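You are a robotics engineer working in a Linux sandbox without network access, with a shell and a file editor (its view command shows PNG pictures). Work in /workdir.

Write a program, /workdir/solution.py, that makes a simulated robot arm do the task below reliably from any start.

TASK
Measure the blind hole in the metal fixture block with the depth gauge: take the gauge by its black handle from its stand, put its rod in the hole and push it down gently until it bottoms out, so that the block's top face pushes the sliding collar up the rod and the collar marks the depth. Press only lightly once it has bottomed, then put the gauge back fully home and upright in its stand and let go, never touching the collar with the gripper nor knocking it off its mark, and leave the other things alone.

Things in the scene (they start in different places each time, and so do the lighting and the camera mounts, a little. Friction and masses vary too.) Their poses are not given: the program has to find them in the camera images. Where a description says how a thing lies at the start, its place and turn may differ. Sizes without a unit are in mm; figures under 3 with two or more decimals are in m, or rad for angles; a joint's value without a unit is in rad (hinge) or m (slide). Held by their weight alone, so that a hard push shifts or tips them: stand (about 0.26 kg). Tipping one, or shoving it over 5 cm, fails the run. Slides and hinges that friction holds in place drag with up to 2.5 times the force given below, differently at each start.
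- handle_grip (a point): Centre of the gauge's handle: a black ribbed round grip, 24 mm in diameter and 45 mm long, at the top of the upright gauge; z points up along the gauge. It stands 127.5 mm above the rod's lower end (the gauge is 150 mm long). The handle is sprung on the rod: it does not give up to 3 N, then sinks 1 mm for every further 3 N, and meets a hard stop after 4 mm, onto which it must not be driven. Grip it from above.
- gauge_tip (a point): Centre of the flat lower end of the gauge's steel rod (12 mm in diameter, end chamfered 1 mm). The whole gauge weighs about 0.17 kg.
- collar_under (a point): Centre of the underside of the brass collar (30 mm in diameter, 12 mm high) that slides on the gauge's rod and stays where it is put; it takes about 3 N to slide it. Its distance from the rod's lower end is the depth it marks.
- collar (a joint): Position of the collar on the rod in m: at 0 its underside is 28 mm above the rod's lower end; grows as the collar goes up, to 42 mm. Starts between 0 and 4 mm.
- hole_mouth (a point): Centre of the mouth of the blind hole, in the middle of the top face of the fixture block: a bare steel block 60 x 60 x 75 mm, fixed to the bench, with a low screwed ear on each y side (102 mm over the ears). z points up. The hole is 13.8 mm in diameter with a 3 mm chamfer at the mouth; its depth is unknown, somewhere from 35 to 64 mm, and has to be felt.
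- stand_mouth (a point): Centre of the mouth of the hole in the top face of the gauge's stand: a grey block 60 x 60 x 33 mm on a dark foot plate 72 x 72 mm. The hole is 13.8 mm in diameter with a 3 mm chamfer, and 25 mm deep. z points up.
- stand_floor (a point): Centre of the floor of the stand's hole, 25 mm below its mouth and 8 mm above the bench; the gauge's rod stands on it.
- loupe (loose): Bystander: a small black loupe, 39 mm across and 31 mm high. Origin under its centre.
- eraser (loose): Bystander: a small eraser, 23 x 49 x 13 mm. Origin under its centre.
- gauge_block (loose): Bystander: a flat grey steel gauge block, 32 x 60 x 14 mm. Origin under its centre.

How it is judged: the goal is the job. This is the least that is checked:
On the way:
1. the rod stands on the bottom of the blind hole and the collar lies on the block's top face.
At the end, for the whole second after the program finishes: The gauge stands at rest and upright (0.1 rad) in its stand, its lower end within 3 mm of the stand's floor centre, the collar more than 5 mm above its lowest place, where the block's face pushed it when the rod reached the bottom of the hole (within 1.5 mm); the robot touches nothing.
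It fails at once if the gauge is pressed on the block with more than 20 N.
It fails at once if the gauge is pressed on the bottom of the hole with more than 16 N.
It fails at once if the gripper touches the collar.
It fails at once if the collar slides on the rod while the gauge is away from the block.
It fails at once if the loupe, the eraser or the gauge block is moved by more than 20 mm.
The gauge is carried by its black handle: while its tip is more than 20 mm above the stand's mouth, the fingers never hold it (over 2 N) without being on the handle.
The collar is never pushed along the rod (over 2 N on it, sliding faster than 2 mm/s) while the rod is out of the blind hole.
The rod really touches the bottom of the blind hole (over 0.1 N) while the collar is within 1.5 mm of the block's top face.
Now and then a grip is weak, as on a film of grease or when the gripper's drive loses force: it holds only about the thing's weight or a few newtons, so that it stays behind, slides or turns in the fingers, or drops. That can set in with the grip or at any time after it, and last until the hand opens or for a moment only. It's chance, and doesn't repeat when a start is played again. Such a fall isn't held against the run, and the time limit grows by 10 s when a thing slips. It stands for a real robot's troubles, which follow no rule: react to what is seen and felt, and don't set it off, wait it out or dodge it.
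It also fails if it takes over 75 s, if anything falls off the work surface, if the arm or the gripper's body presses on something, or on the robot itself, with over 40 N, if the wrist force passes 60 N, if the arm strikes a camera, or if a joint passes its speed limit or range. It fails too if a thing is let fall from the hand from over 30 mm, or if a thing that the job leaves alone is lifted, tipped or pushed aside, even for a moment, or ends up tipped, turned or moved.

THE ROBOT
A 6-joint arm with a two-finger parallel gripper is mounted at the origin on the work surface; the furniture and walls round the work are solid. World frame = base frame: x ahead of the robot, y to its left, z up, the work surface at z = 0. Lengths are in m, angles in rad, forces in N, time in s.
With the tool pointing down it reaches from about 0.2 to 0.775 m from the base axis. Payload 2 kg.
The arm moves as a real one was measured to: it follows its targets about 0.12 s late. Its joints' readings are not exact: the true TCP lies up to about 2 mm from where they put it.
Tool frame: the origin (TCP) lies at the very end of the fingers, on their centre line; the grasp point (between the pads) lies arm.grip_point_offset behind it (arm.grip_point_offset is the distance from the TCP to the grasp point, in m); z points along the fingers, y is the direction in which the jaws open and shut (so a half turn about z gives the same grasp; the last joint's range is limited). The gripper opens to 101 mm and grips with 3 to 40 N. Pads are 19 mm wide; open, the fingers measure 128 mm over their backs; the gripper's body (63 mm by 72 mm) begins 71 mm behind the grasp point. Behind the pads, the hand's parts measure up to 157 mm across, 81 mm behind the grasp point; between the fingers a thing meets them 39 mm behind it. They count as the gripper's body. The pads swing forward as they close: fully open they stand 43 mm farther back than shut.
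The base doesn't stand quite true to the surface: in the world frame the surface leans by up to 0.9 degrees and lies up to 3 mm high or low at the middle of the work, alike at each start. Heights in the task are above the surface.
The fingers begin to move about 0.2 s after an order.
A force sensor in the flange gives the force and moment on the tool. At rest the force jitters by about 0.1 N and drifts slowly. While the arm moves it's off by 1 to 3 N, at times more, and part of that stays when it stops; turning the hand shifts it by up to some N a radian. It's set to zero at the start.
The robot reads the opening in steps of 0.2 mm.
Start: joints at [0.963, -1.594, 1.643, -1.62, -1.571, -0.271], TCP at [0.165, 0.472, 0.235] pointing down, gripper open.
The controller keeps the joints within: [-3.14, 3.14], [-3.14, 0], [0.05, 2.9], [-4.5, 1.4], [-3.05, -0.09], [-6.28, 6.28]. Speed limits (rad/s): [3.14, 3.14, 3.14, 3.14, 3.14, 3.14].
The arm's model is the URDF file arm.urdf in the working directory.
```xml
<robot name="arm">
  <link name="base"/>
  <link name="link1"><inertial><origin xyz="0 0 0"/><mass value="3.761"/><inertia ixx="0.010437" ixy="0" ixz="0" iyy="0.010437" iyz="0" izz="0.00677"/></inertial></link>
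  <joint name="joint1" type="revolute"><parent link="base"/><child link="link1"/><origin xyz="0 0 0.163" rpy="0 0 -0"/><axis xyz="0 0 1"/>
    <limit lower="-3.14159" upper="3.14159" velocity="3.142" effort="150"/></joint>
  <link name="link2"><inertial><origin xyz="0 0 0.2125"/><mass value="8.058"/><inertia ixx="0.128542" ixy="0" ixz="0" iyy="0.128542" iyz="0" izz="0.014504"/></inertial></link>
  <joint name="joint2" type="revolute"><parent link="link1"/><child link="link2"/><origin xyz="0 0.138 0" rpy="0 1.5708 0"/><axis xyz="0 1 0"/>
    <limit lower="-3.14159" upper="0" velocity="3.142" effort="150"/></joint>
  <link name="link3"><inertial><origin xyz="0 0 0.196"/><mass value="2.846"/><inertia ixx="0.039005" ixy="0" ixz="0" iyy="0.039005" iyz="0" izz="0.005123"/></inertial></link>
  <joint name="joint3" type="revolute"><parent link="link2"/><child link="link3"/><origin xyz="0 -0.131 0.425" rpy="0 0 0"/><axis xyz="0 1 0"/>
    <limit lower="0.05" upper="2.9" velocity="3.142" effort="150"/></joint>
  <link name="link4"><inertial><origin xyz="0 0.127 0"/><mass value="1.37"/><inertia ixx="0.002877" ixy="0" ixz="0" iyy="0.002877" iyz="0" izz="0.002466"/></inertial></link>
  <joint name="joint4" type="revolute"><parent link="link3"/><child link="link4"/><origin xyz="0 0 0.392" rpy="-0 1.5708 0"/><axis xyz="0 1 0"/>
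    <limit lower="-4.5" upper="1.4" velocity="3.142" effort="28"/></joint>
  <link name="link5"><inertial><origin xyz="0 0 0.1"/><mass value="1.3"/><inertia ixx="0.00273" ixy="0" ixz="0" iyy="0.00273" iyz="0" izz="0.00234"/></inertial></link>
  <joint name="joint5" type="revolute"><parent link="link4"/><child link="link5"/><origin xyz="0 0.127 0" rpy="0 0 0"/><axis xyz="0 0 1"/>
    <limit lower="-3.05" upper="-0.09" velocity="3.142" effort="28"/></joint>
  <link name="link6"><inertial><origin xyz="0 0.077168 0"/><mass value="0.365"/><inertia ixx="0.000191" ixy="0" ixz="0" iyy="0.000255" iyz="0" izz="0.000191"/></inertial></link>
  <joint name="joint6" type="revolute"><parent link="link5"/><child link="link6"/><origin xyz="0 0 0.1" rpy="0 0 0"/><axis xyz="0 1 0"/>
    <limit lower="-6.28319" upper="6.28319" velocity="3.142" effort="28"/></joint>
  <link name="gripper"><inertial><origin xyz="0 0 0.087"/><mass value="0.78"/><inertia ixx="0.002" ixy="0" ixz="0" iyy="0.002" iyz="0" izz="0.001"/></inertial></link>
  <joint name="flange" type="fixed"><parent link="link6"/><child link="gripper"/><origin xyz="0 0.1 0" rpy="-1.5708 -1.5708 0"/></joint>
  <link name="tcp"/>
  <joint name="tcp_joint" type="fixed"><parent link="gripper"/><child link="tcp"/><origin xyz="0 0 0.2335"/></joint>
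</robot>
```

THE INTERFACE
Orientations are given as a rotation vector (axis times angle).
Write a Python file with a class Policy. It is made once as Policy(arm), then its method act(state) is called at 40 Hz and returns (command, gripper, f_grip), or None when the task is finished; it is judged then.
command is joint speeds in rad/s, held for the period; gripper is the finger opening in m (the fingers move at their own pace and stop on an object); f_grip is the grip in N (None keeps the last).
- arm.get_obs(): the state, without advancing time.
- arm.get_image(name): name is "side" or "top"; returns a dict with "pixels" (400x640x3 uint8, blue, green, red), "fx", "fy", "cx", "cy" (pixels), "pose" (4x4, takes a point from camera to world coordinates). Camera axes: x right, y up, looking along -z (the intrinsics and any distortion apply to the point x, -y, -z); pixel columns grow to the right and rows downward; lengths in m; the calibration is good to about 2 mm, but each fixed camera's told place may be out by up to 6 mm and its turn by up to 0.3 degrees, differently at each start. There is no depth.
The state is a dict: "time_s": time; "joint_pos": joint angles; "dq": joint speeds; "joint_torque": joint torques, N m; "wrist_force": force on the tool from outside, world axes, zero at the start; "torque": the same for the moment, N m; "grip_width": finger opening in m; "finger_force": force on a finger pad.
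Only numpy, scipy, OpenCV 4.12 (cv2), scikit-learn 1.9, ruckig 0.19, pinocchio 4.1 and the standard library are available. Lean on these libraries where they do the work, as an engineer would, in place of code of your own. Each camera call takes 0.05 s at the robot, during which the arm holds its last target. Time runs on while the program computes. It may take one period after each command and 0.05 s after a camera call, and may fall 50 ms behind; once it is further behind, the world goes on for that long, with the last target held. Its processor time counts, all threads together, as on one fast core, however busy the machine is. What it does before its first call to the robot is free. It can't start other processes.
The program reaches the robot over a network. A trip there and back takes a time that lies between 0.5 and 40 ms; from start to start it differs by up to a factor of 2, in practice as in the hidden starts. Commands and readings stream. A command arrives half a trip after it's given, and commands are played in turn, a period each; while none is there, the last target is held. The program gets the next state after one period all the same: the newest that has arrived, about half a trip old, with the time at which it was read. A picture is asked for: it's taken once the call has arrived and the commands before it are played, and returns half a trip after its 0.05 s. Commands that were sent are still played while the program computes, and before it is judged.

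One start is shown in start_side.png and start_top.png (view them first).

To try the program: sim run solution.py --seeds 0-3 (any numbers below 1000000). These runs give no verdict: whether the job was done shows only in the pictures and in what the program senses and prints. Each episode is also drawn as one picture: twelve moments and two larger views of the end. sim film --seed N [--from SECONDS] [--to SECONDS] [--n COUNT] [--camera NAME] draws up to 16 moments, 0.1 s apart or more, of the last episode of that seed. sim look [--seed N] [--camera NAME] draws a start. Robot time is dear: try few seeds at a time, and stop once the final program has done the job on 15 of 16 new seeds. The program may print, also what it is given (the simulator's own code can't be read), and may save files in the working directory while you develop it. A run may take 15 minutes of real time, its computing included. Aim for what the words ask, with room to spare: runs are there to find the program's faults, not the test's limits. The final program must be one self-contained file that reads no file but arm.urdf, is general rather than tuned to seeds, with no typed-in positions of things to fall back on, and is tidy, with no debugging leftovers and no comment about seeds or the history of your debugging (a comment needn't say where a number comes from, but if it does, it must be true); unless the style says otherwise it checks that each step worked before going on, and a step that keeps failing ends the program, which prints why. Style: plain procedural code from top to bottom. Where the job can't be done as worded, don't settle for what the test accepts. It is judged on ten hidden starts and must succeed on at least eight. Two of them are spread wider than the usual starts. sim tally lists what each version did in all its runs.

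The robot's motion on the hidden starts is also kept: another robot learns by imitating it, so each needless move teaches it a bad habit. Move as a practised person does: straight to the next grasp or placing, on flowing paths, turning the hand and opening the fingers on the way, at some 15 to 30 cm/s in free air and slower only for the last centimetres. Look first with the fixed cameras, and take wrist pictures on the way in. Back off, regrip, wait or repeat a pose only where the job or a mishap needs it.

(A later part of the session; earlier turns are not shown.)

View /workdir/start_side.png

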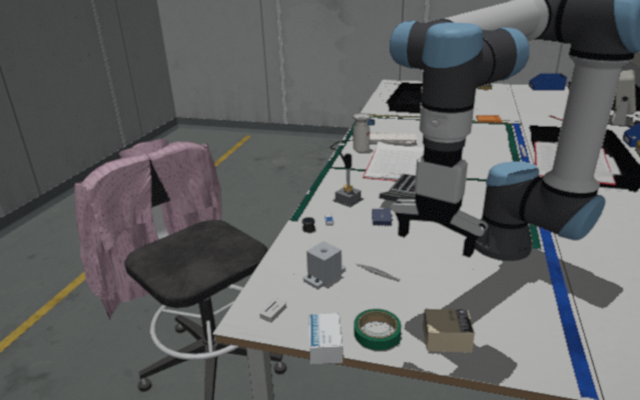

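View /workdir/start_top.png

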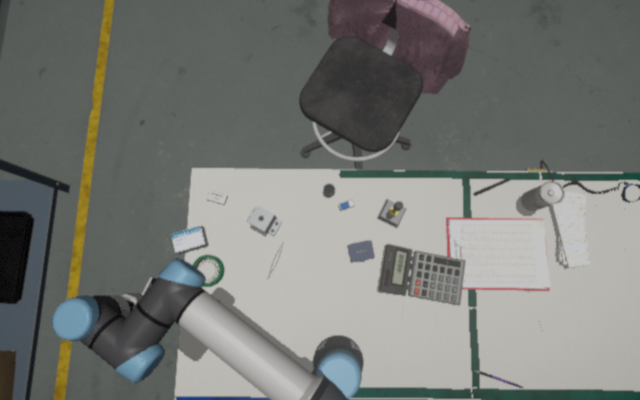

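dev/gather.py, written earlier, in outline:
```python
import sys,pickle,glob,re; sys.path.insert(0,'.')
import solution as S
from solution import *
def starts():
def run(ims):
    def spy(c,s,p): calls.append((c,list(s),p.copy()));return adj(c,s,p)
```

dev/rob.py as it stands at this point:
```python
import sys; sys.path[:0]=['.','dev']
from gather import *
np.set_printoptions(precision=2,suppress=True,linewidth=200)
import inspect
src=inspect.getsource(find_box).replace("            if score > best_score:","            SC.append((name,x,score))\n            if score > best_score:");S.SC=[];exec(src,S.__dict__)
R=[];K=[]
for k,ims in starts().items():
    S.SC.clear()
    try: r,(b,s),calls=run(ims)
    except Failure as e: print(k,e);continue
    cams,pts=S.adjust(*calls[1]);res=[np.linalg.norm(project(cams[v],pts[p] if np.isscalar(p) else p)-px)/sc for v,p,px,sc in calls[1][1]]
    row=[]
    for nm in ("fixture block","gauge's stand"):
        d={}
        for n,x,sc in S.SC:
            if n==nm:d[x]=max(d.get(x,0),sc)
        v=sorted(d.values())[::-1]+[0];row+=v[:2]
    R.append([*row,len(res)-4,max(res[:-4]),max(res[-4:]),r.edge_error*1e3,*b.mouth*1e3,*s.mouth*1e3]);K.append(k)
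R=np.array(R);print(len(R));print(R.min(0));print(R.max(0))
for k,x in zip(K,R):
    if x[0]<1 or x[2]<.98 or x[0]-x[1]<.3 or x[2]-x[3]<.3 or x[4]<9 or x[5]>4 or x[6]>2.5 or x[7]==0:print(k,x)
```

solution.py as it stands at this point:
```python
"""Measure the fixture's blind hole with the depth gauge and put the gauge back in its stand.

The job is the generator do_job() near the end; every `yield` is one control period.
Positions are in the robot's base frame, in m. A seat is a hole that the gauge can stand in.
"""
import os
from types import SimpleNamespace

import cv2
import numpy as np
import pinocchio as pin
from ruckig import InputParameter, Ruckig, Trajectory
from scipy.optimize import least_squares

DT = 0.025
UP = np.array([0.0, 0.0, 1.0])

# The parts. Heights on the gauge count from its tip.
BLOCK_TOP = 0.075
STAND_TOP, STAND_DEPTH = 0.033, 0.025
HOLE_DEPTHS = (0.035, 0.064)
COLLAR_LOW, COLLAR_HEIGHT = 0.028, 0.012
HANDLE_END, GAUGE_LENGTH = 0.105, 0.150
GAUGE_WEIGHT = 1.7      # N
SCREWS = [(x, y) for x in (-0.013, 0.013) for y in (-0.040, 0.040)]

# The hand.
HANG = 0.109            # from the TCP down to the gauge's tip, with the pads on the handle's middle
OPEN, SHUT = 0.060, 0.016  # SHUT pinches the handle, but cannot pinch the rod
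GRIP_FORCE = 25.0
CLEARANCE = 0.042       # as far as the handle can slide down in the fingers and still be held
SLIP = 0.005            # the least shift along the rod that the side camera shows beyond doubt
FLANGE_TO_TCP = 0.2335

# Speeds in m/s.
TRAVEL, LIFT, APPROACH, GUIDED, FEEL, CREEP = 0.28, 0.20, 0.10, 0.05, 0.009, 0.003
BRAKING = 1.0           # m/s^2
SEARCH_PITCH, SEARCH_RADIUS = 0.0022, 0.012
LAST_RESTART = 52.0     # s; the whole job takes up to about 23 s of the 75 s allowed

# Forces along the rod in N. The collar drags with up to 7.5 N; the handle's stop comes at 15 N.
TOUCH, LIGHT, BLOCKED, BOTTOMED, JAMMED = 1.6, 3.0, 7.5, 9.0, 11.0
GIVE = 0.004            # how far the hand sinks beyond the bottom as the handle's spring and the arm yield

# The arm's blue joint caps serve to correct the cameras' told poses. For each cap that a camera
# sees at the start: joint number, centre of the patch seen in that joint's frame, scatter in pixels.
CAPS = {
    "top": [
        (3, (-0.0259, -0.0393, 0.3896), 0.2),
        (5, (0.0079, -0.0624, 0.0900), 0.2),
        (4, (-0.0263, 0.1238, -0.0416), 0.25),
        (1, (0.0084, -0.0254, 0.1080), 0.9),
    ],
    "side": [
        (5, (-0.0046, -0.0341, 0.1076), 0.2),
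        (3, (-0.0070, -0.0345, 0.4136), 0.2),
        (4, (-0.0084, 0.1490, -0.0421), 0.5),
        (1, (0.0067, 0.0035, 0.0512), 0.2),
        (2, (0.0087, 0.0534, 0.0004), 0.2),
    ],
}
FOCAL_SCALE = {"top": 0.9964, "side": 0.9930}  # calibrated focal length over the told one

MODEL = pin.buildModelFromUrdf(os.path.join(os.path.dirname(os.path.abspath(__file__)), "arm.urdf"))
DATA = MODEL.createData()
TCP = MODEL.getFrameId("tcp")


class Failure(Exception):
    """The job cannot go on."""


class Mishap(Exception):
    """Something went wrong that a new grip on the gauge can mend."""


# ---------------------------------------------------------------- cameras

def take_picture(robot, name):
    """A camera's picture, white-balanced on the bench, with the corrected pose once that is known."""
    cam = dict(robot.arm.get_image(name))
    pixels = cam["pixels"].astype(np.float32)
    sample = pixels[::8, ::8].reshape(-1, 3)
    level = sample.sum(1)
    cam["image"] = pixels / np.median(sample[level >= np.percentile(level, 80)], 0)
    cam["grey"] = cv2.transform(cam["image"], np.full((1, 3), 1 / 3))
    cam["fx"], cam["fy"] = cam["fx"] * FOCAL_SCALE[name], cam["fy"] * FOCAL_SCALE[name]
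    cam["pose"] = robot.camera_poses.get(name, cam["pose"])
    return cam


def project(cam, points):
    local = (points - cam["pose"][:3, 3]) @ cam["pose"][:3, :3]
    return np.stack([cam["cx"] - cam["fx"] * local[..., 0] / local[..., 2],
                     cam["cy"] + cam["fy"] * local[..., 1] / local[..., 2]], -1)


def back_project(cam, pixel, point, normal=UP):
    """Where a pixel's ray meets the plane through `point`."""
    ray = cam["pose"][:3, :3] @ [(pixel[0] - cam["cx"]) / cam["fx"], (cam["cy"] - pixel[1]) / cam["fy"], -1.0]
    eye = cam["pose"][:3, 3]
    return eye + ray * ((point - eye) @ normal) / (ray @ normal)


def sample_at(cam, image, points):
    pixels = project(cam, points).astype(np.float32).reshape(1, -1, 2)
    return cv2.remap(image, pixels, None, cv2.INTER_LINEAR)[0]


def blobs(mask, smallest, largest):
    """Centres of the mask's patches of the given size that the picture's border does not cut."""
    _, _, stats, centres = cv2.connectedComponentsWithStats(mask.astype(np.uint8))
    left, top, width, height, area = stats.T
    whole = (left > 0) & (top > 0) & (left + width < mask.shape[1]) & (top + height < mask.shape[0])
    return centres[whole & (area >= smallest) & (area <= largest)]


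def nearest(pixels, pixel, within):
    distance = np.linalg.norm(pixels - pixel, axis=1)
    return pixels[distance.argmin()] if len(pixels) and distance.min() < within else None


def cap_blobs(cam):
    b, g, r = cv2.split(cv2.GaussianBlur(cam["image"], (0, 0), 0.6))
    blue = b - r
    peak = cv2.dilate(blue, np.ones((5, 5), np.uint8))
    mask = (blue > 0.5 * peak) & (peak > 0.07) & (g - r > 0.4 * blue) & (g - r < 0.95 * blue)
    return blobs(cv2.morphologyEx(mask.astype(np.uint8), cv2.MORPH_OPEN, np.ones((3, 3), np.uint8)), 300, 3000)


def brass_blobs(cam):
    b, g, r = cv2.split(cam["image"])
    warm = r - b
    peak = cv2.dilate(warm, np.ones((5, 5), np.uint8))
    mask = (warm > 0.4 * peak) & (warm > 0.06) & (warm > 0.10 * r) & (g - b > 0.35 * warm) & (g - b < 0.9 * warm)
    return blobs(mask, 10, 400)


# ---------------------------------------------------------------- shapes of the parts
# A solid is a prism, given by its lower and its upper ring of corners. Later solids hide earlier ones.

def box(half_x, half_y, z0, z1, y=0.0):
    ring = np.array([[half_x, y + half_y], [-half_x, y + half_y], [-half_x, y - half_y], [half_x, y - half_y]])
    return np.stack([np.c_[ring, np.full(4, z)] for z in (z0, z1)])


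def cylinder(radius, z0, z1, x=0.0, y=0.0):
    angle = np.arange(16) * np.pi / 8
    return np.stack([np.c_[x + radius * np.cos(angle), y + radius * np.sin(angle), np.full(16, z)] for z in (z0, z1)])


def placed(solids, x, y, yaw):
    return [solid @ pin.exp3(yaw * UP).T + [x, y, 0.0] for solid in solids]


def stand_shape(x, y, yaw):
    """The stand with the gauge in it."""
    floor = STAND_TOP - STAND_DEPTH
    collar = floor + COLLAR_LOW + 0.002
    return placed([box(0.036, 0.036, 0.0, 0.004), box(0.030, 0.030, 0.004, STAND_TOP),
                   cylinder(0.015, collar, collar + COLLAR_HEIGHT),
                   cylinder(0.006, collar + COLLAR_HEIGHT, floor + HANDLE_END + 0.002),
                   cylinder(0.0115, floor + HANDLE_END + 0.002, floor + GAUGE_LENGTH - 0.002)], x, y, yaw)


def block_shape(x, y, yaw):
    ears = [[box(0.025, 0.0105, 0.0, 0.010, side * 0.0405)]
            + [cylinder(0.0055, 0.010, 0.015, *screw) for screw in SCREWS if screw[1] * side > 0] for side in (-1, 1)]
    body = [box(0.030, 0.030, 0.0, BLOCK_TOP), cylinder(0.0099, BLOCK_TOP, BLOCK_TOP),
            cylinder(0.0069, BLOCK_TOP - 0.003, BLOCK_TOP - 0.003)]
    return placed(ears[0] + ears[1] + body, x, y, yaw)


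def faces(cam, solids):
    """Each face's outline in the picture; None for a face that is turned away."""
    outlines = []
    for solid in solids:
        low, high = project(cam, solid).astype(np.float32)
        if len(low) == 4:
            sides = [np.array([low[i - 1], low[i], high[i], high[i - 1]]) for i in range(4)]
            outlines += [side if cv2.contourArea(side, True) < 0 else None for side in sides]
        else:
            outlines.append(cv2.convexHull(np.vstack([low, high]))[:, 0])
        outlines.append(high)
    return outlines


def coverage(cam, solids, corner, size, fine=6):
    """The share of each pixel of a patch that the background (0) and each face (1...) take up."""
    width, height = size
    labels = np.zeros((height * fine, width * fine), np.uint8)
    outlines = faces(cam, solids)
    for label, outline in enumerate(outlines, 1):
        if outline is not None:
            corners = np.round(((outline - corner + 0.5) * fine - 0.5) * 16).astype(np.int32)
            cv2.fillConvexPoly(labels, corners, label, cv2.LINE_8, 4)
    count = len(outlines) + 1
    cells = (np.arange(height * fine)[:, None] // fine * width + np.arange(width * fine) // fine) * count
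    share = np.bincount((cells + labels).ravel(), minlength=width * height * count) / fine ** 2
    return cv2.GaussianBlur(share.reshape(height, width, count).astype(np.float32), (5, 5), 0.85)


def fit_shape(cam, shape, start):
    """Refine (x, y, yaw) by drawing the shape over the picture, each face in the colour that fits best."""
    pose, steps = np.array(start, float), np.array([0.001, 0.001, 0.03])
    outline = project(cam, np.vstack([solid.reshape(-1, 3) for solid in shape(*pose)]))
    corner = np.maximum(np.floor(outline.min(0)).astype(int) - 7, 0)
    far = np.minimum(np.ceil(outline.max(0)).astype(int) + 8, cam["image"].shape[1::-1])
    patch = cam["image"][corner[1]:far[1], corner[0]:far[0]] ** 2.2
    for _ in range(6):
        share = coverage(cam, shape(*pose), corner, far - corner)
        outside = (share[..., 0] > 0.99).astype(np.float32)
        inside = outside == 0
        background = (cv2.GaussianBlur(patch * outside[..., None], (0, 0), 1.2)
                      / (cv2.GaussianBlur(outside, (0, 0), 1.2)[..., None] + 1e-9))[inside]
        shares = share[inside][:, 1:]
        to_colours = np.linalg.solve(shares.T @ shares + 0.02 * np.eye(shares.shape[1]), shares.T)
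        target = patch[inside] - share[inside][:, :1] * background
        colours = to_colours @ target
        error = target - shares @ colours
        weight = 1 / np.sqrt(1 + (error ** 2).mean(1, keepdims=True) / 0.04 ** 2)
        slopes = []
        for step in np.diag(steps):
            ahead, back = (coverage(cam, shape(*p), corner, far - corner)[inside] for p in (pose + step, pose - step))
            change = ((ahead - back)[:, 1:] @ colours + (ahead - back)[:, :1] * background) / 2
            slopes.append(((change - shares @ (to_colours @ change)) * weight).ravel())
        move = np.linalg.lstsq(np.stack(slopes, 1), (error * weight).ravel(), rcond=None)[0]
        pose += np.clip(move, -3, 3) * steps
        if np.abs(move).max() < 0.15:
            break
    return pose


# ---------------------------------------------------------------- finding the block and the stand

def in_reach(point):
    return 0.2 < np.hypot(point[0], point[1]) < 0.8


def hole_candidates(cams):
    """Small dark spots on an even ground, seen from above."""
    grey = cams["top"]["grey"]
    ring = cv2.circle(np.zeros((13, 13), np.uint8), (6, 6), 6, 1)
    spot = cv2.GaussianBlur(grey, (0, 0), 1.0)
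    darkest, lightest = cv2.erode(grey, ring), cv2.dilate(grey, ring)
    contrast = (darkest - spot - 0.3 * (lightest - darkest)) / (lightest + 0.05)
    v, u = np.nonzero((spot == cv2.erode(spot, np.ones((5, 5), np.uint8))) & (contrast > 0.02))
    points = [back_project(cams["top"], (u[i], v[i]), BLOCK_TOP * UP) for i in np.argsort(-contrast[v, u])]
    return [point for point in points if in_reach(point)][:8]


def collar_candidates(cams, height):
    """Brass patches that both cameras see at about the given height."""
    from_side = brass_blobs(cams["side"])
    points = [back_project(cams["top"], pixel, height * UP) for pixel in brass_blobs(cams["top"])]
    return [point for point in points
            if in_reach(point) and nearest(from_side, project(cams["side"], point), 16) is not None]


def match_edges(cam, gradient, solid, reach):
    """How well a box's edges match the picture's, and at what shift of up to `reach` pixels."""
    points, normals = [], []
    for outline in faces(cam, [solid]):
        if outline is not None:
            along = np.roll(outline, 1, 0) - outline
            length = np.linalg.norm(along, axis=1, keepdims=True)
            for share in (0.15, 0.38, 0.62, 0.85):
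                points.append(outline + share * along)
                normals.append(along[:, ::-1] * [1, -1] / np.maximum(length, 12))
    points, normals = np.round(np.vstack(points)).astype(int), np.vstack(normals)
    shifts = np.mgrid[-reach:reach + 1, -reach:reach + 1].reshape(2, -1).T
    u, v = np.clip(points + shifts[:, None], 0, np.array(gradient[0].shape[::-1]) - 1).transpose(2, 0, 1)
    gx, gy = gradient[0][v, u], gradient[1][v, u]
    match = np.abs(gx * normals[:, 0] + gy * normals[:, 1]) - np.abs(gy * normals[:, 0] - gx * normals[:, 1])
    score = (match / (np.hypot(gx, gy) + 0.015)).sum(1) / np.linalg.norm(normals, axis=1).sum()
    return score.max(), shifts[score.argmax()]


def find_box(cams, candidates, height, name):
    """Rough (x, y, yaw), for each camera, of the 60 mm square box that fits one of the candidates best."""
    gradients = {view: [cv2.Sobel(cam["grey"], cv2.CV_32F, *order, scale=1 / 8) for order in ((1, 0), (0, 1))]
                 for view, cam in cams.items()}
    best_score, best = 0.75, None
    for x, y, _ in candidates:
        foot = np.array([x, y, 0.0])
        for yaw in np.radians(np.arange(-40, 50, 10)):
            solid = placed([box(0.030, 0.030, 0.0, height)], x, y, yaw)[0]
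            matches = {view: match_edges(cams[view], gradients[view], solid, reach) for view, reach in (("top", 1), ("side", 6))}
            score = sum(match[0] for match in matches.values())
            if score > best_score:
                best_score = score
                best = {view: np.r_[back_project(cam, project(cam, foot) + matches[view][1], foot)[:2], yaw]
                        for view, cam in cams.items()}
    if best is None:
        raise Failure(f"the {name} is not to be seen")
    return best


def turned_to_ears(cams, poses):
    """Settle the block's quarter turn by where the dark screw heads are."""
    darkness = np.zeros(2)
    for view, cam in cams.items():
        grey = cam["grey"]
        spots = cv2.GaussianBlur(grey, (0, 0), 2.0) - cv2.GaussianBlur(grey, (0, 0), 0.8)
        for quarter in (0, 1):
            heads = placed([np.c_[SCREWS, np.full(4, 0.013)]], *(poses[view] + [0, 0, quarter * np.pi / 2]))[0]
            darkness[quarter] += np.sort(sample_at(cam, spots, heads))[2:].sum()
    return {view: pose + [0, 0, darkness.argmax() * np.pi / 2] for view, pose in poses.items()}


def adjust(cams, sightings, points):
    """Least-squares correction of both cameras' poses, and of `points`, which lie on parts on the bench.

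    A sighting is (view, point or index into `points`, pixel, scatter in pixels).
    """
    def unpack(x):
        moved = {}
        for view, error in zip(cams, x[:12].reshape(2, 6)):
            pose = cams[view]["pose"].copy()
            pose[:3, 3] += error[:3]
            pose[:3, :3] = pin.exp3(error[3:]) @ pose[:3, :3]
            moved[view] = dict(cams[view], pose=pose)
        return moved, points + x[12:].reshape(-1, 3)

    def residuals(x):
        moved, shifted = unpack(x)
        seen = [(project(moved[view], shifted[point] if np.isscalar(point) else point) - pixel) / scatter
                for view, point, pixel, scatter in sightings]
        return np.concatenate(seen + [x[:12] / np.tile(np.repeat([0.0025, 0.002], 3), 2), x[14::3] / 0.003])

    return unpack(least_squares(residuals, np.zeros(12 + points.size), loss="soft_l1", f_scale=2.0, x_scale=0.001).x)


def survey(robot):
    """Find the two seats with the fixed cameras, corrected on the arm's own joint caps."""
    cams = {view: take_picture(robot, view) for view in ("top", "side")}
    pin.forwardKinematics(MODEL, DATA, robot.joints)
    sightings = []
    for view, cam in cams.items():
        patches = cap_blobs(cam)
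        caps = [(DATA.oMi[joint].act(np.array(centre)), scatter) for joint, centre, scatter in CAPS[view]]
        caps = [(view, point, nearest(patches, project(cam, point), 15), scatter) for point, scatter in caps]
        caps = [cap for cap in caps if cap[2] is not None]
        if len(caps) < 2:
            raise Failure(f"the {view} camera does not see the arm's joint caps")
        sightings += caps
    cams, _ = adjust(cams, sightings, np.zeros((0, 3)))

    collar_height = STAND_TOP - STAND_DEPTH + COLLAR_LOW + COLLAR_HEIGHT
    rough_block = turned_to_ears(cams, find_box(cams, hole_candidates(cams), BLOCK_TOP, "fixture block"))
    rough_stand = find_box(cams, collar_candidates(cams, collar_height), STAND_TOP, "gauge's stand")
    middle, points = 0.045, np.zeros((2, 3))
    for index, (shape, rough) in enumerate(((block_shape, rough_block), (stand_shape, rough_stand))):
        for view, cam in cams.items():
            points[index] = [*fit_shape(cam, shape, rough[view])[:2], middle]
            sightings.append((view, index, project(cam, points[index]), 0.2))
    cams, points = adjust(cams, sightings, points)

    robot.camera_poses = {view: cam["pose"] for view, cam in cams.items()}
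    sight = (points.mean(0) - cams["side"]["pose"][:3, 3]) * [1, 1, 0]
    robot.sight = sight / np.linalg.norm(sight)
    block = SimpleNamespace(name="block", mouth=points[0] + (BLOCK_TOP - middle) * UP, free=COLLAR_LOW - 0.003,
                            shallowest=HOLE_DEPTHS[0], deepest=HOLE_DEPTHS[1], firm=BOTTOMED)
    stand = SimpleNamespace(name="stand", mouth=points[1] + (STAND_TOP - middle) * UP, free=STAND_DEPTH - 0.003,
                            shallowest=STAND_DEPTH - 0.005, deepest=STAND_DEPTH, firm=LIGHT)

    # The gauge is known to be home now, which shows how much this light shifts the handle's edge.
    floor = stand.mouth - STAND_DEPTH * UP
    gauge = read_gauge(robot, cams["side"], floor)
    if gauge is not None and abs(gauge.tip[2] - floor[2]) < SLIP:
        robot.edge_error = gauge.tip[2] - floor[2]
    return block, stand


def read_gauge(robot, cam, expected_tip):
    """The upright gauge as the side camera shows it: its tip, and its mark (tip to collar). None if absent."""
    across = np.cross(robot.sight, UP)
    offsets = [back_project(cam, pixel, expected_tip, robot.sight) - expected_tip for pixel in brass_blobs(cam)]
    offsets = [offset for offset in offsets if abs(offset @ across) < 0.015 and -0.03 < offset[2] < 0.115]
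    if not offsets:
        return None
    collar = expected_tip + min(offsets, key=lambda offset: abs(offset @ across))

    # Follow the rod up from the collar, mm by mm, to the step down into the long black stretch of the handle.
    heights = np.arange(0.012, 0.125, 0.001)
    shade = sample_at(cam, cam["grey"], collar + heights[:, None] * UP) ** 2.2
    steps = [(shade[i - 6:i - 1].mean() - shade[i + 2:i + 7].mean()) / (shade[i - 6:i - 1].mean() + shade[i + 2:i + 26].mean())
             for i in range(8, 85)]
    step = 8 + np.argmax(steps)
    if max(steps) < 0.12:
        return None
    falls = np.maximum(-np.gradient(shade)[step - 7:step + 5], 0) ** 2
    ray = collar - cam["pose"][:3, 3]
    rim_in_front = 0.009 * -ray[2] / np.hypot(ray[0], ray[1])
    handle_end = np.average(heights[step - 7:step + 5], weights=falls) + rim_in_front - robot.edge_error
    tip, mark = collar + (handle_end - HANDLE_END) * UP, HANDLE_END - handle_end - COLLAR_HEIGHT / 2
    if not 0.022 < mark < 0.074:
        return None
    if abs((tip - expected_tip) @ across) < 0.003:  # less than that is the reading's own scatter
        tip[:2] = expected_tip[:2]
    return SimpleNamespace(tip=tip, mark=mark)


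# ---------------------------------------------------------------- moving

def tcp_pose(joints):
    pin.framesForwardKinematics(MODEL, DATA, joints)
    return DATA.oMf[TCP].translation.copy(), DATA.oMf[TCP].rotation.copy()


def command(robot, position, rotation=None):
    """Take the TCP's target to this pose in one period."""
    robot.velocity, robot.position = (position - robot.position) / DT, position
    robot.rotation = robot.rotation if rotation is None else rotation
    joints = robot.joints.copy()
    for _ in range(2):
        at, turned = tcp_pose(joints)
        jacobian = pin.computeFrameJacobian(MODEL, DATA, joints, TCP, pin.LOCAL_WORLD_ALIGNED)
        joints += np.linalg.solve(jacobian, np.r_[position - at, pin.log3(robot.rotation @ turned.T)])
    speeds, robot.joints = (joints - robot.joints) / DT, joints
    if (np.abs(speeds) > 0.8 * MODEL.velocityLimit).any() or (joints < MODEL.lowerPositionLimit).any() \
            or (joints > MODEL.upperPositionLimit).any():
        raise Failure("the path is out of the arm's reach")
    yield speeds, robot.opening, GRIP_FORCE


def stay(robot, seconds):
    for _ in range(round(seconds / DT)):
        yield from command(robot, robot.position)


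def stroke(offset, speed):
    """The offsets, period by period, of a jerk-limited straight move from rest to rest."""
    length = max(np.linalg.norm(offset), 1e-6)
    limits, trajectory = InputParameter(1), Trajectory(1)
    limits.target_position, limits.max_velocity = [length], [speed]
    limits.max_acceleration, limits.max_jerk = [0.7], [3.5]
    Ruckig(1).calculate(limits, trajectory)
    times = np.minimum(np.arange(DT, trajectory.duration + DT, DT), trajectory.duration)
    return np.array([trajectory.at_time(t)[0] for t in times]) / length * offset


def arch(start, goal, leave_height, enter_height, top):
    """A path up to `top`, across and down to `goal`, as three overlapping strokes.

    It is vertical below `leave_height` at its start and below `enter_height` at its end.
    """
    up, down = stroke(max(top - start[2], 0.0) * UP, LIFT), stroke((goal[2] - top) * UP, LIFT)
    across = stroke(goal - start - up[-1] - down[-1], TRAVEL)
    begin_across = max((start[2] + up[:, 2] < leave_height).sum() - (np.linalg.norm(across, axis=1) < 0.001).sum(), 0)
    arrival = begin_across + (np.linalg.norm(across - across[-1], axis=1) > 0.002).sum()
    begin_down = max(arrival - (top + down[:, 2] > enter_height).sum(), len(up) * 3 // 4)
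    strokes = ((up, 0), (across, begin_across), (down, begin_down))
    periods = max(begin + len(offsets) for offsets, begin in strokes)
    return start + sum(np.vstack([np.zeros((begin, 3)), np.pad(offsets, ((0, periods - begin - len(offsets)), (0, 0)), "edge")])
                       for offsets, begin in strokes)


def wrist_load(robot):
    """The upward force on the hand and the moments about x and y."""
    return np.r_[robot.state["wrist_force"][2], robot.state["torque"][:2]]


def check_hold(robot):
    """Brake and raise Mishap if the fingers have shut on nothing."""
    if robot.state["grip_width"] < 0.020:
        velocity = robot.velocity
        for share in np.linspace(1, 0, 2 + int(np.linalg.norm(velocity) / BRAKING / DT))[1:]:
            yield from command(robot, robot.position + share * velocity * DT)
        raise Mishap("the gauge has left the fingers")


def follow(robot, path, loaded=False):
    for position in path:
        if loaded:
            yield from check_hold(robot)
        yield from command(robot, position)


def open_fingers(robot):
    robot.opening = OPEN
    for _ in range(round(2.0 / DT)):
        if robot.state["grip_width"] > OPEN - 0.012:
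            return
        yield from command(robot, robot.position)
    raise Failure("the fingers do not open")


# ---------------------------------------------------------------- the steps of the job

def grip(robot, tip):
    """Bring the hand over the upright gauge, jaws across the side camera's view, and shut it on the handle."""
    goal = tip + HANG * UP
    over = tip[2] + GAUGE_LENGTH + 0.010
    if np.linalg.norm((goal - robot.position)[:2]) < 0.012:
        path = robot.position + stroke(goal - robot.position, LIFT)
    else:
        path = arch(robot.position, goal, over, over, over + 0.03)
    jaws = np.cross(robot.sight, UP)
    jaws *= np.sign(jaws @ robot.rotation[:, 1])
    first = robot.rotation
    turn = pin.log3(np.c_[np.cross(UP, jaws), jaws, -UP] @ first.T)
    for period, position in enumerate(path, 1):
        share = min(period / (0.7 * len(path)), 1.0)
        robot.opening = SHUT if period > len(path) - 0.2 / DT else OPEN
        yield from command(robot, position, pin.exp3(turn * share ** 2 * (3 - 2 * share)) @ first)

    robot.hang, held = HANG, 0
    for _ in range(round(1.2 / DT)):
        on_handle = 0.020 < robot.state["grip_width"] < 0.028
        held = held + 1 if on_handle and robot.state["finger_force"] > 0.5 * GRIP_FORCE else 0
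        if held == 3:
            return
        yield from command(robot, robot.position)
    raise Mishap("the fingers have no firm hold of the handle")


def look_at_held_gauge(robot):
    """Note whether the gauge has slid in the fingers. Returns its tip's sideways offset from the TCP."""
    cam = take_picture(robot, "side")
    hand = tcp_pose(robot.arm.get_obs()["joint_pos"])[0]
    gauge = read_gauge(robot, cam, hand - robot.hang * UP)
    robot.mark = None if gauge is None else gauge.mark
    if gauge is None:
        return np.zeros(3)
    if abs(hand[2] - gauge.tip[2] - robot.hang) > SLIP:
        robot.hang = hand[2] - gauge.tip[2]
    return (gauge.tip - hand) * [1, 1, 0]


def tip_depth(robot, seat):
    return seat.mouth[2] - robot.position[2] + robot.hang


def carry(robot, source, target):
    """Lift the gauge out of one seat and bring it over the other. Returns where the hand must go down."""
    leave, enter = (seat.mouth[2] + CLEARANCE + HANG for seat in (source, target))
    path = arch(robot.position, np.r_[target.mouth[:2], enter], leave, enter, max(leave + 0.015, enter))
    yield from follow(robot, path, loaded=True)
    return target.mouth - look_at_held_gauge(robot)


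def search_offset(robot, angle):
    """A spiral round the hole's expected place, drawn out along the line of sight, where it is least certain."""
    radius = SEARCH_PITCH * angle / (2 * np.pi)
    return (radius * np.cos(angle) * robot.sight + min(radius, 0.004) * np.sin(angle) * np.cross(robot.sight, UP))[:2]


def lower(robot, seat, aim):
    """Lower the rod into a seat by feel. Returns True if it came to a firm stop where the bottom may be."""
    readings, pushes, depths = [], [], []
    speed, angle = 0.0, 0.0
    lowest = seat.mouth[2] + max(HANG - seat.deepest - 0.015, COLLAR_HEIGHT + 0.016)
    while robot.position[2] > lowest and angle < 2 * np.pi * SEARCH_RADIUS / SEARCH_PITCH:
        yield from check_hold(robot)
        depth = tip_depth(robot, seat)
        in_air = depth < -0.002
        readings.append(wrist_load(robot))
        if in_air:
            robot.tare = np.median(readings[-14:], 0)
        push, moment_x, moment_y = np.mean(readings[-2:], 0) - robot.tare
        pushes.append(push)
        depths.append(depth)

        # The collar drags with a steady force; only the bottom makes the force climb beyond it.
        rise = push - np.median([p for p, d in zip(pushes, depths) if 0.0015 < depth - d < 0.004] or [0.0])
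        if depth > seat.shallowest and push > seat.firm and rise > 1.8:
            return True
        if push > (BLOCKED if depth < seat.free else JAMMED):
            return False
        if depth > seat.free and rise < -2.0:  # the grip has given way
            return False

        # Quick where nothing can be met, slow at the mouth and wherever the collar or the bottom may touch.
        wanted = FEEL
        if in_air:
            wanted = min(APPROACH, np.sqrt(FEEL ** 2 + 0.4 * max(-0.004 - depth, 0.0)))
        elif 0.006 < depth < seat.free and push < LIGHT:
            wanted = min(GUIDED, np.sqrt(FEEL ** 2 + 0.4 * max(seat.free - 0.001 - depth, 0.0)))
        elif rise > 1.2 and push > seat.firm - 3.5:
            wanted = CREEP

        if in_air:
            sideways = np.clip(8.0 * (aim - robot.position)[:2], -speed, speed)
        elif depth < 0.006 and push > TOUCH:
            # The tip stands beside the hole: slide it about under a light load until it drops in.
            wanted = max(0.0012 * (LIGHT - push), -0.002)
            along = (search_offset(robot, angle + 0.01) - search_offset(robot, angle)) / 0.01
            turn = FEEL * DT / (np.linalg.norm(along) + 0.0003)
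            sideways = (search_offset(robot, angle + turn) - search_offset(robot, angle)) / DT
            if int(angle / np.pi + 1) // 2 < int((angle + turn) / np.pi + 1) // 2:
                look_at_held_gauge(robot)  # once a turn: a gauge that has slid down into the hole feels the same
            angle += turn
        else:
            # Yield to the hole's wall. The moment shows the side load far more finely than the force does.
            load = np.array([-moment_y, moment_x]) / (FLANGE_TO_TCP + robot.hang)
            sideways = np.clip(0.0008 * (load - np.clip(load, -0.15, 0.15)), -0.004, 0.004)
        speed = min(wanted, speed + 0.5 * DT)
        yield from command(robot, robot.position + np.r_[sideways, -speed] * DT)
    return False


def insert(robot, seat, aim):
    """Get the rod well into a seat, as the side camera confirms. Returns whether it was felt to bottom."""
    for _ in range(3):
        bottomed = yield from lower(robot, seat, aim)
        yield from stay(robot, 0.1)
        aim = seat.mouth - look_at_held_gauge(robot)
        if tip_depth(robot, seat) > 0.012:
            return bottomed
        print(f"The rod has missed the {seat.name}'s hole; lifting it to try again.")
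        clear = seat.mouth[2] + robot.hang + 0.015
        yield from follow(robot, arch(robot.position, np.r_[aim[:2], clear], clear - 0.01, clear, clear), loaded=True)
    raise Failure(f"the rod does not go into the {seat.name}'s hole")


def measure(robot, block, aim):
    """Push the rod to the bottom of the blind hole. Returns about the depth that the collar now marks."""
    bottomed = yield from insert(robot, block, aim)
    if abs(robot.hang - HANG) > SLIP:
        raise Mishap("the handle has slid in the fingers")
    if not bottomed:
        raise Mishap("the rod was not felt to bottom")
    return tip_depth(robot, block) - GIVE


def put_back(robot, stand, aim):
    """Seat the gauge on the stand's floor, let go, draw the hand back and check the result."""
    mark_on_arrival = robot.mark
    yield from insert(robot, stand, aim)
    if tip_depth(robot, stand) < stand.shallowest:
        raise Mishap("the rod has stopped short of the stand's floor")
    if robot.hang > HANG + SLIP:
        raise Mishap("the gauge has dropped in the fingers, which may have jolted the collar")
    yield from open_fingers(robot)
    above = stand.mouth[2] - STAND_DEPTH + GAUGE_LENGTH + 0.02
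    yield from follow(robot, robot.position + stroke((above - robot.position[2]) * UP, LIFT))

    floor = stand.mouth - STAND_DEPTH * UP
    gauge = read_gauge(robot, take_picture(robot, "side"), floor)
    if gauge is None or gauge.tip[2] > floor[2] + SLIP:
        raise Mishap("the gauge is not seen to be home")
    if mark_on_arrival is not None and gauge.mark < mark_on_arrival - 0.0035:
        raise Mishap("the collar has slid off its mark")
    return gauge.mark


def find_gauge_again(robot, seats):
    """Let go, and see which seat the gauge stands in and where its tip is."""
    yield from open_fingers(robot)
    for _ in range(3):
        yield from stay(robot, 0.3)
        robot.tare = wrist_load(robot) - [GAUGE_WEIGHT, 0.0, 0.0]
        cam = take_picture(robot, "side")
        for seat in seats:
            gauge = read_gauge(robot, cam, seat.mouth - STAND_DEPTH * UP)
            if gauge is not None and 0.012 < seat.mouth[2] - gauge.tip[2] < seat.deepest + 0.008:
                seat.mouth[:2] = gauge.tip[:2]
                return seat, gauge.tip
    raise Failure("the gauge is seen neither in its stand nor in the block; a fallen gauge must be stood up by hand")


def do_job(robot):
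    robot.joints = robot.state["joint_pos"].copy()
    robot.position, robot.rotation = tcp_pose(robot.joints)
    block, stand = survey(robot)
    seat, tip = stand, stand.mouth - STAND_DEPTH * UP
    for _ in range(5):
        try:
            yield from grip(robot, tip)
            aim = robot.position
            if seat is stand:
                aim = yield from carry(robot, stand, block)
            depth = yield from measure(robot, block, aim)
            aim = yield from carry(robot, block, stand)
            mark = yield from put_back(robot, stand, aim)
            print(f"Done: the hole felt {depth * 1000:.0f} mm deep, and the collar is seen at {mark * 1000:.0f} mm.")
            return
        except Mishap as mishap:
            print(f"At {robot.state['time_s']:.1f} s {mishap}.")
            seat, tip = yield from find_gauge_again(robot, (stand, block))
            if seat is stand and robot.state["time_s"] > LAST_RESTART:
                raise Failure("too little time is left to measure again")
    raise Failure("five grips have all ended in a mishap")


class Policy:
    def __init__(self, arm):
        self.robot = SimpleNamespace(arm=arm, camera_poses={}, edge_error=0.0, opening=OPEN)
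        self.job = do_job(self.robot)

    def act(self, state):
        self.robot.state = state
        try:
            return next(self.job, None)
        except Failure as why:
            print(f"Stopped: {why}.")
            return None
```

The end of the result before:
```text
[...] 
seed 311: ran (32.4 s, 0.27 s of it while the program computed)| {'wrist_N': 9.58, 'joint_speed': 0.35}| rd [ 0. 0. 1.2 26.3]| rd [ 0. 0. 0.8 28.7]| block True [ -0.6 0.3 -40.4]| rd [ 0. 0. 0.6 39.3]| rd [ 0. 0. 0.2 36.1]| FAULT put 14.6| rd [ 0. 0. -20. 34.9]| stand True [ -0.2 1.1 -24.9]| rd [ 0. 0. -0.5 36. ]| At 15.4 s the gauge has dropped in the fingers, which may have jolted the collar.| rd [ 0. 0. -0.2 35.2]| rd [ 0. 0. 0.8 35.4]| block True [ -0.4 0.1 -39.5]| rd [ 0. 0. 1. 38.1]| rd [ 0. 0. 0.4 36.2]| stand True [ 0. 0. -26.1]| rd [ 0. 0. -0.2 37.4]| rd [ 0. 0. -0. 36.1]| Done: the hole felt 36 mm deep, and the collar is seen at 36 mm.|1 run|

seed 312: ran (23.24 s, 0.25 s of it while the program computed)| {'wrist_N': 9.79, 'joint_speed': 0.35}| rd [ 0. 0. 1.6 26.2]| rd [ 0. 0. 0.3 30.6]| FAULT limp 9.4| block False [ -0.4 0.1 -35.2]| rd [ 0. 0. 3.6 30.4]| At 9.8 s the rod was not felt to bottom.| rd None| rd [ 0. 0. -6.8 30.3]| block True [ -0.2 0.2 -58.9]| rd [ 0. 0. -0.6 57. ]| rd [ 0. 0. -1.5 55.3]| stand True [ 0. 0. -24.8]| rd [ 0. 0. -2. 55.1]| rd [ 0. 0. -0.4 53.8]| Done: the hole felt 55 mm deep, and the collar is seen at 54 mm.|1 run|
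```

```bash
cd /workdir; cat > dev/one.py <<'E'
import sys; sys.path[:0]=['.','dev']
from gather import *
np.set_printoptions(precision=4,suppress=True)
D=starts();rows=[]
for k in map(int,sys.argv[1:]):
    calls=[];fs=S.fit_shape
    def spy(c,sh,st): p=fs(c,sh,st);calls.append((c,sh,st,p));return p
    S.fit_shape=spy;run(D[k]);S.fit_shape=fs;T=[]
    cams={'top':calls[0][0],'side':calls[1][0]};print(k,'collars',collar_candidates(cams,.048),'holes',hole_candidates(cams))
    for c,sh,st,p in calls:
        print(st,p);u,v=project(c,np.r_[p[:2],.06]).astype(int);im=cv2.resize(c['pixels'][v-45:v+45,u-35:u+35],None,fx=6,fy=6,interpolation=cv2.INTER_CUBIC)
        for f in faces(c,sh(*p)):
            if f is not None: cv2.polylines(im,[((f-[u-35,v-45]+.5)*6).astype(np.int32)],1,(0,0,255))
        T.append(im)
    rows.append(np.hstack(T))
cv2.imwrite('pics/z.png',np.vstack(rows))
E
python dev/one.py 44 302 6
```

View /workdir/pics/z.png

```text
44 collars [array([0.4998, 0.1616, 0.048 ])] holes [array([ 0.5047, -0.167 ,  0.075 ]), array([-0.0952,  0.5187,  0.075 ]), array([ 0.1214, -0.5786,  0.075 ]), array([ 0.4979, -0.1977,  0.075 ]), array([0.1861, 0.2537, 0.075 ]), array([0.4874, 0.2376, 0.075 ])]
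[ 0.5047 -0.1637 -0.1745] [ 0.5056 -0.1652 -0.1575]
[ 0.5047 -0.167  -0.1745] [ 0.5056 -0.168  -0.1602]
[0.5031 0.1584 0.5236] [0.5018 0.1626 0.5048]
[0.5135 0.1706 0.5236] [0.5109 0.1724 0.4994]
302 collars [array([ 0.4679, -0.1559,  0.048 ]), array([ 0.4809, -0.164 ,  0.048 ])] holes [array([0.522 , 0.2903, 0.075 ]), array([0.0866, 0.4081, 0.075 ]), array([0.5149, 0.3217, 0.075 ]), array([0.4337, 0.0163, 0.075 ]), array([-0.0094,  0.4899,  0.075 ]), array([ 0.2024, -0.2473,  0.075 ]), array([ 0.1126, -0.5837,  0.075 ])]
[0.5221 0.287  0.1745] [0.5232 0.2901 0.2057]
[0.5196 0.2897 0.1745] [0.5226 0.2899 0.2132]
[ 0.4843 -0.164   0.    ] [ 0.4831 -0.1657  0.0418]
[ 0.4762 -0.1578  0.    ] [ 0.481  -0.1606  0.0568]
6 collars [array([0.4465, 0.2719, 0.048 ])] holes [array([ 0.4804, -0.0936,  0.075 ]), array([ 0.4747, -0.128 ,  0.075 ]), array([ 0.2039, -0.2512,  0.075 ]), array([0.0842, 0.4066, 0.075 ]), array([-0.1   ,  0.5111,  0.075 ]), array([-0.0084,  0.4876,  0.075 ]), array([ 0.2627, -0.3522,  0.075 ]), array([ 0.4891, -0.0528,  0.075 ])]
[ 0.4804 -0.0936 -0.1745] [ 0.4807 -0.0922 -0.1704]
[ 0.4787 -0.0873 -0.1745] [ 0.479  -0.0899 -0.1547]
[ 0.4466  0.2686 -0.1745] [ 0.4479  0.2739 -0.1298]
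[ 0.4441  0.2796 -0.1745] [ 0.4467  0.2778 -0.147 ]
```

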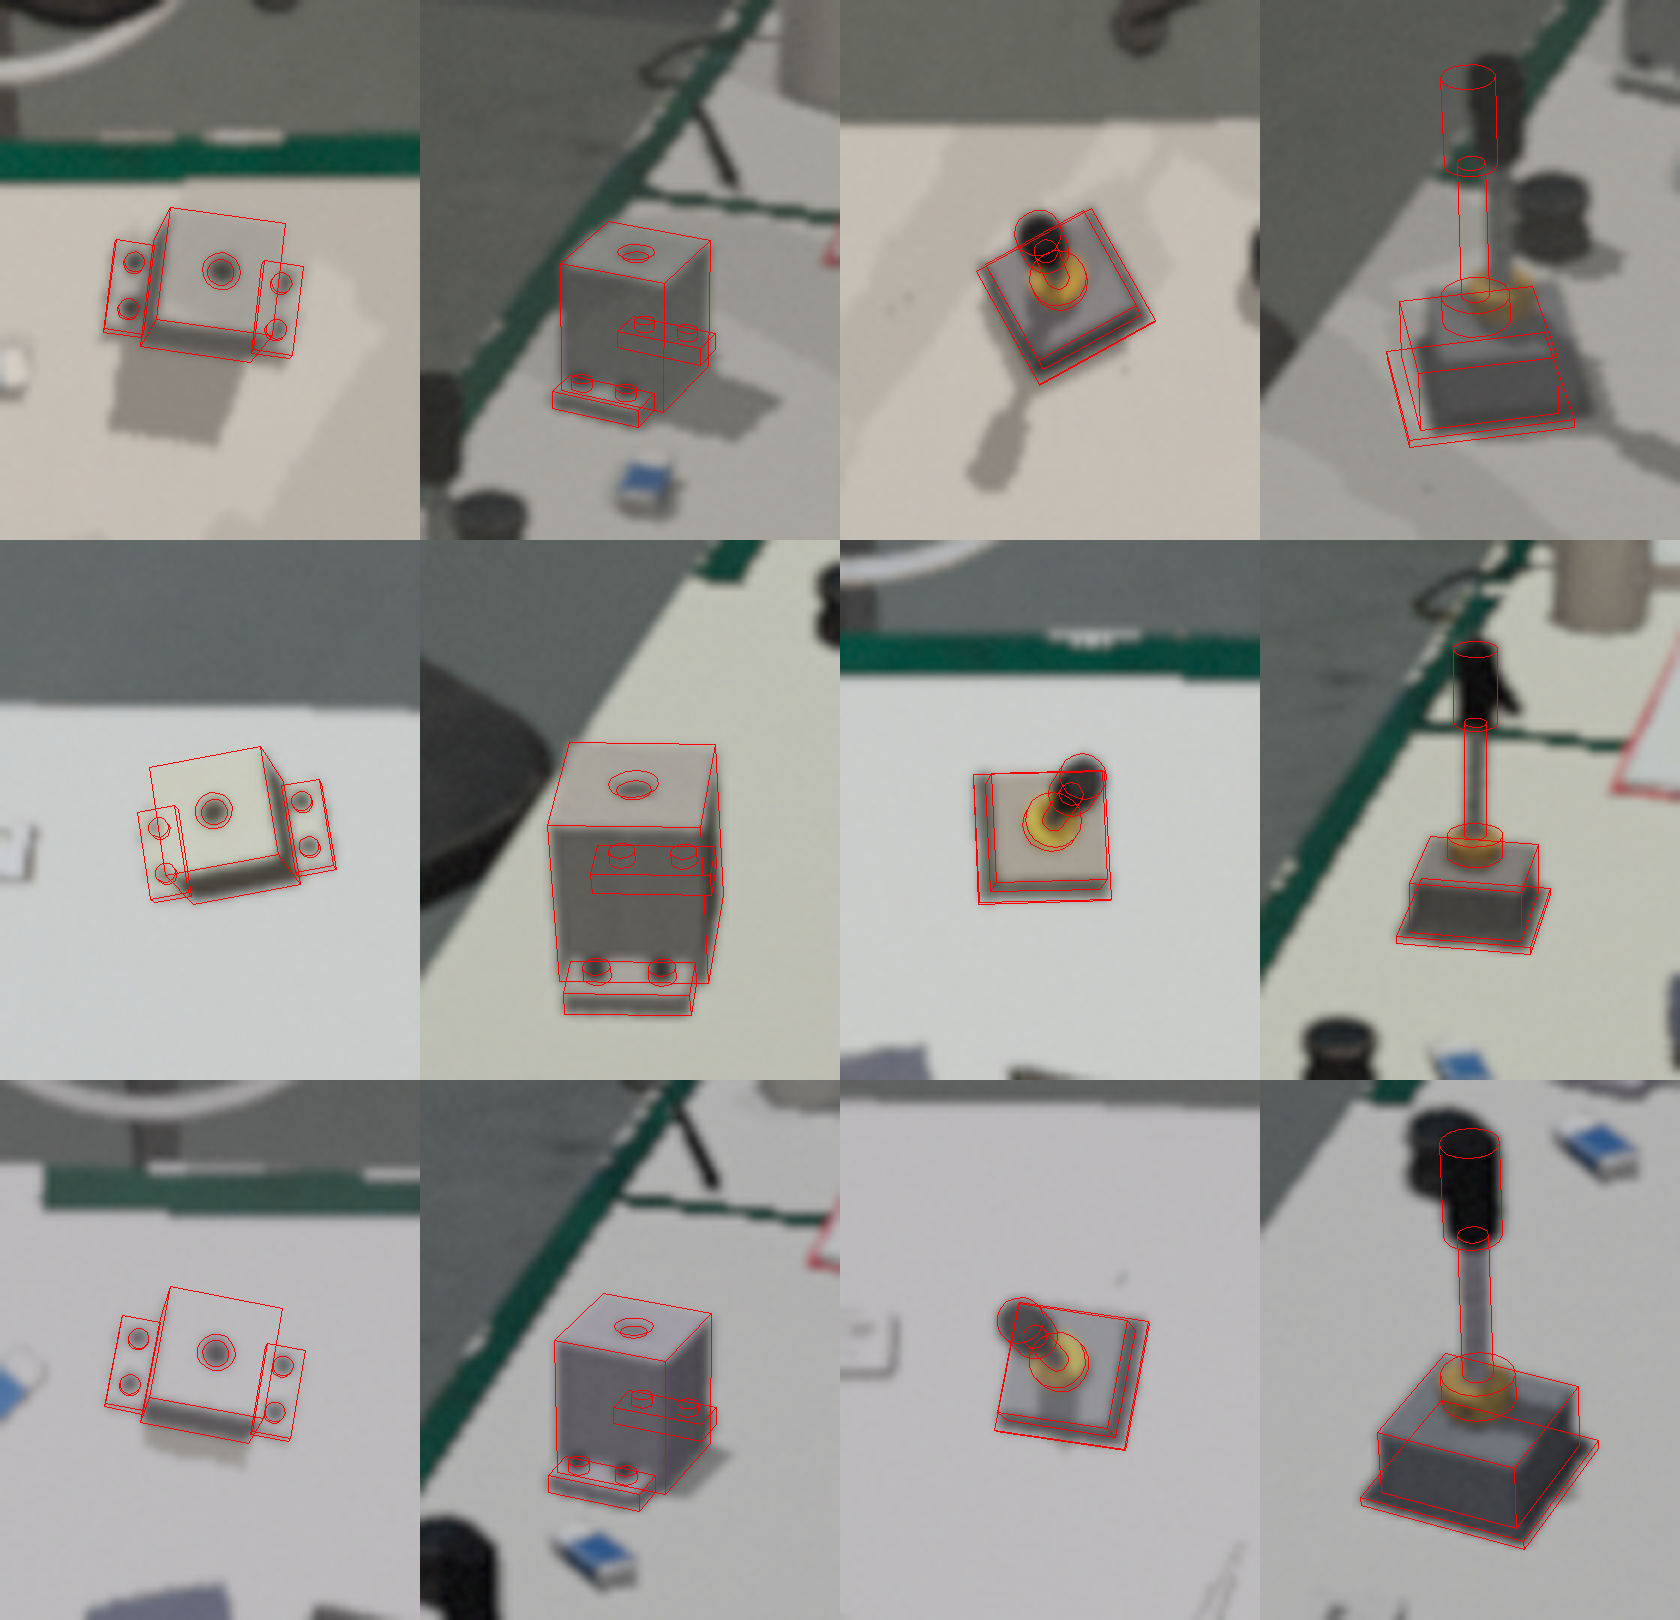

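```bash
cd /workdir; cp data/O.pk data/O_old.pk; python - <<'E'
s=open('solution.py').read()
def rep(a,b):
    global s
    assert s.count(a)==1,a
    s=s.replace(a,b)
a=s.index('def find_box');b=s.index('def adjust')
s=s[:a]+'''def find_box(cams, candidates, height, name):
    """Rough (x, y, yaw) of the 60 mm square box, at one of the candidates, that fits both pictures best."""
    gradients = {view: [cv2.Sobel(cam["grey"], cv2.CV_32F, *order, scale=1 / 8) for order in ((1, 0), (0, 1))]
                 for view, cam in cams.items()}
    best_score, best = 0.7, None
    for x, y, _ in candidates:
        foot = np.array([x, y, 0.0])
        for yaw in np.radians(np.arange(-40, 50, 10)):
            solid = placed([box(0.030, 0.030, 0.0, height)], x, y, yaw)[0]
            top_score, shift = match_edges(cams["top"], gradients["top"], solid, 1)
            side_score, _ = match_edges(cams["side"], gradients["side"], solid, 3)
            if top_score + side_score > best_score:
                best_score = top_score + side_score
                best = np.r_[back_project(cams["top"], project(cams["top"], foot) + shift, foot)[:2], yaw]
    if best is None:
        raise Failure(f"the {name} is not to be seen")
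    return best


def turned_to_ears(cams, pose):
    """Settle the block's quarter turn by where the dark screw heads are."""
    choices = [pose, pose + [0, 0, np.pi / 2]]
    darkness = np.zeros(2)
    for cam in cams.values():
        spots = cv2.GaussianBlur(cam["grey"], (0, 0), 2.0) - cv2.GaussianBlur(cam["grey"], (0, 0), 0.8)
        for index, choice in enumerate(choices):
            heads = placed([np.c_[SCREWS, np.full(4, 0.013)]], *choice)[0]
            darkness[index] += np.sort(sample_at(cam, spots, heads))[2:].sum()
    return choices[darkness.argmax()]


'''+s[b:]
a=s.index('    rough_block = ');b=s.index('    cams, points = adjust')
s=s[:a]+'''    rough_block = find_box(cams, hole_candidates(cams), BLOCK_TOP, "fixture block")
    rough_stand = find_box(cams, collar_candidates(cams, collar_height), STAND_TOP, "gauge's stand")
    middle, points = 0.045, np.zeros((2, 3))
    for index, (shape, rough) in enumerate(((block_shape, turned_to_ears(cams, rough_block)), (stand_shape, rough_stand))):
        from_top = fit_shape(cams["top"], shape, rough)
        from_side = fit_shape(cams["side"], shape, from_top)
        points[index] = [*from_top[:2], middle]
        sightings.append(("top", index, project(cams["top"], points[index]), 0.2))
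        pixel = project(cams["side"], np.r_[from_side[:2], middle])
        if np.linalg.norm(pixel - project(cams["side"], points[index])) < 3.5:  # else clutter has misled the fit
            sightings.append(("side", index, pixel, 0.2))
'''+s[b:]
rep('for _ in range(6):\n        share','for _ in range(10):\n        share')
open('solution.py','w').write(s)
E
sed -i 's/            if score > best_score:","            SC.append((name,x,score))\\n            if score > best_score:/            if top_score +","            SC.append((name,x,top_score+side_score))\\n            if top_score +/' dev/rob.py
cat >> dev/rob.py <<'E'
A=[]
for k,ims in starts().items():
    ee=[];te=S.turned_to_ears
    def spy(c,p): q=te(c,p);ee.append(q[2]);return q
    S.turned_to_ears=spy;r,_,calls=run(ims);S.turned_to_ears=te;s=calls[1][1];c=calls[1][0]['side']
    d=[np.linalg.norm(px-project(c,calls[1][2][p])) for v,p,px,_ in s if v=='side' and np.isscalar(p)]
    if len(d)<2 or max(d)>2.2 or abs(ee[0])>.8:print('chk',k,np.array(d),ee)
E
OMP_NUM_THREADS=1 python dev/rob.py; OMP_NUM_THREADS=1 python dev/gather.py
```

```text
124
[   0.93    0.11    0.98    0.      7.      0.45    0.04   -2.87  373.19 -324.26   71.98  382.5  -343.72   29.84]
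[  1.36   0.6    1.33   1.03   9.     4.67   0.94   2.18 554.27 337.06  76.22 548.66 336.84  33.7 ]
5 [   1.21    0.28    1.1     0.48    8.      0.92    0.35   -0.16  486.65  223.39   74.12  432.42 -228.32   30.85]
38 [   1.25    0.29    1.2     0.      7.      1.37    0.29    0.67  507.17 -155.92   75.03  475.88  270.87   32.41]
41 [   1.23    0.38    1.19    0.      8.      1.54    0.15    0.28  503.15 -253.43   74.15  511.13  198.19   33.27]
100 [   1.15    0.19    1.18    0.      8.      1.36    0.53   -0.09  442.47 -152.34   73.36  432.75  249.19   31.6 ]
302 [   1.18    0.42    1.2     1.03    9.      1.5     0.25    0.76  523.07  290.01   74.99  482.86 -166.03   30.83]
304 [   0.93    0.3     1.13    0.      9.      0.98    0.24    0.11  416.49 -224.05   73.75  440.63  189.59   31.96]
425 [   0.95    0.46    1.04    0.      9.      1.12    0.3     0.29  479.79  174.46   75.49  532.51 -210.96   33.7 ]
430 [   1.15    0.47    0.98    0.      9.      4.67    0.63   -0.96  412.73 -260.06   73.38  459.62  215.04   32.33]
441 [   0.99    0.27    1.07    0.      9.      0.95    0.07    0.7   482.45 -228.7    74.32  463.72  221.31   31.87]
443 [   1.2     0.35    1.15    0.      8.      1.6     0.17   -0.44  471.47 -246.08   75.01  455.22  103.89   32.22]
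chk 107 [0.54 1.03] [np.float64(2.0943951023931953)]
chk 429 [0.9  0.81] [np.float64(1.0471975511965979)]
124 [[-1.08  0.29  0.6   0.68 -0.75  0.09  0.19  0.58 -0.3   0.19  0.04  0.02 -0.09 -0.66 -0.09 -0.32]
 [-0.68  0.85 -0.31 -0.08 -0.16  0.79  1.24 -0.03  0.41  0.77  0.19  0.34 -0.   -1.3   0.16  1.84]] [-0.04  0.25] [0.48 0.73] [-0.63 -1.39] [0.94 0.82]
```

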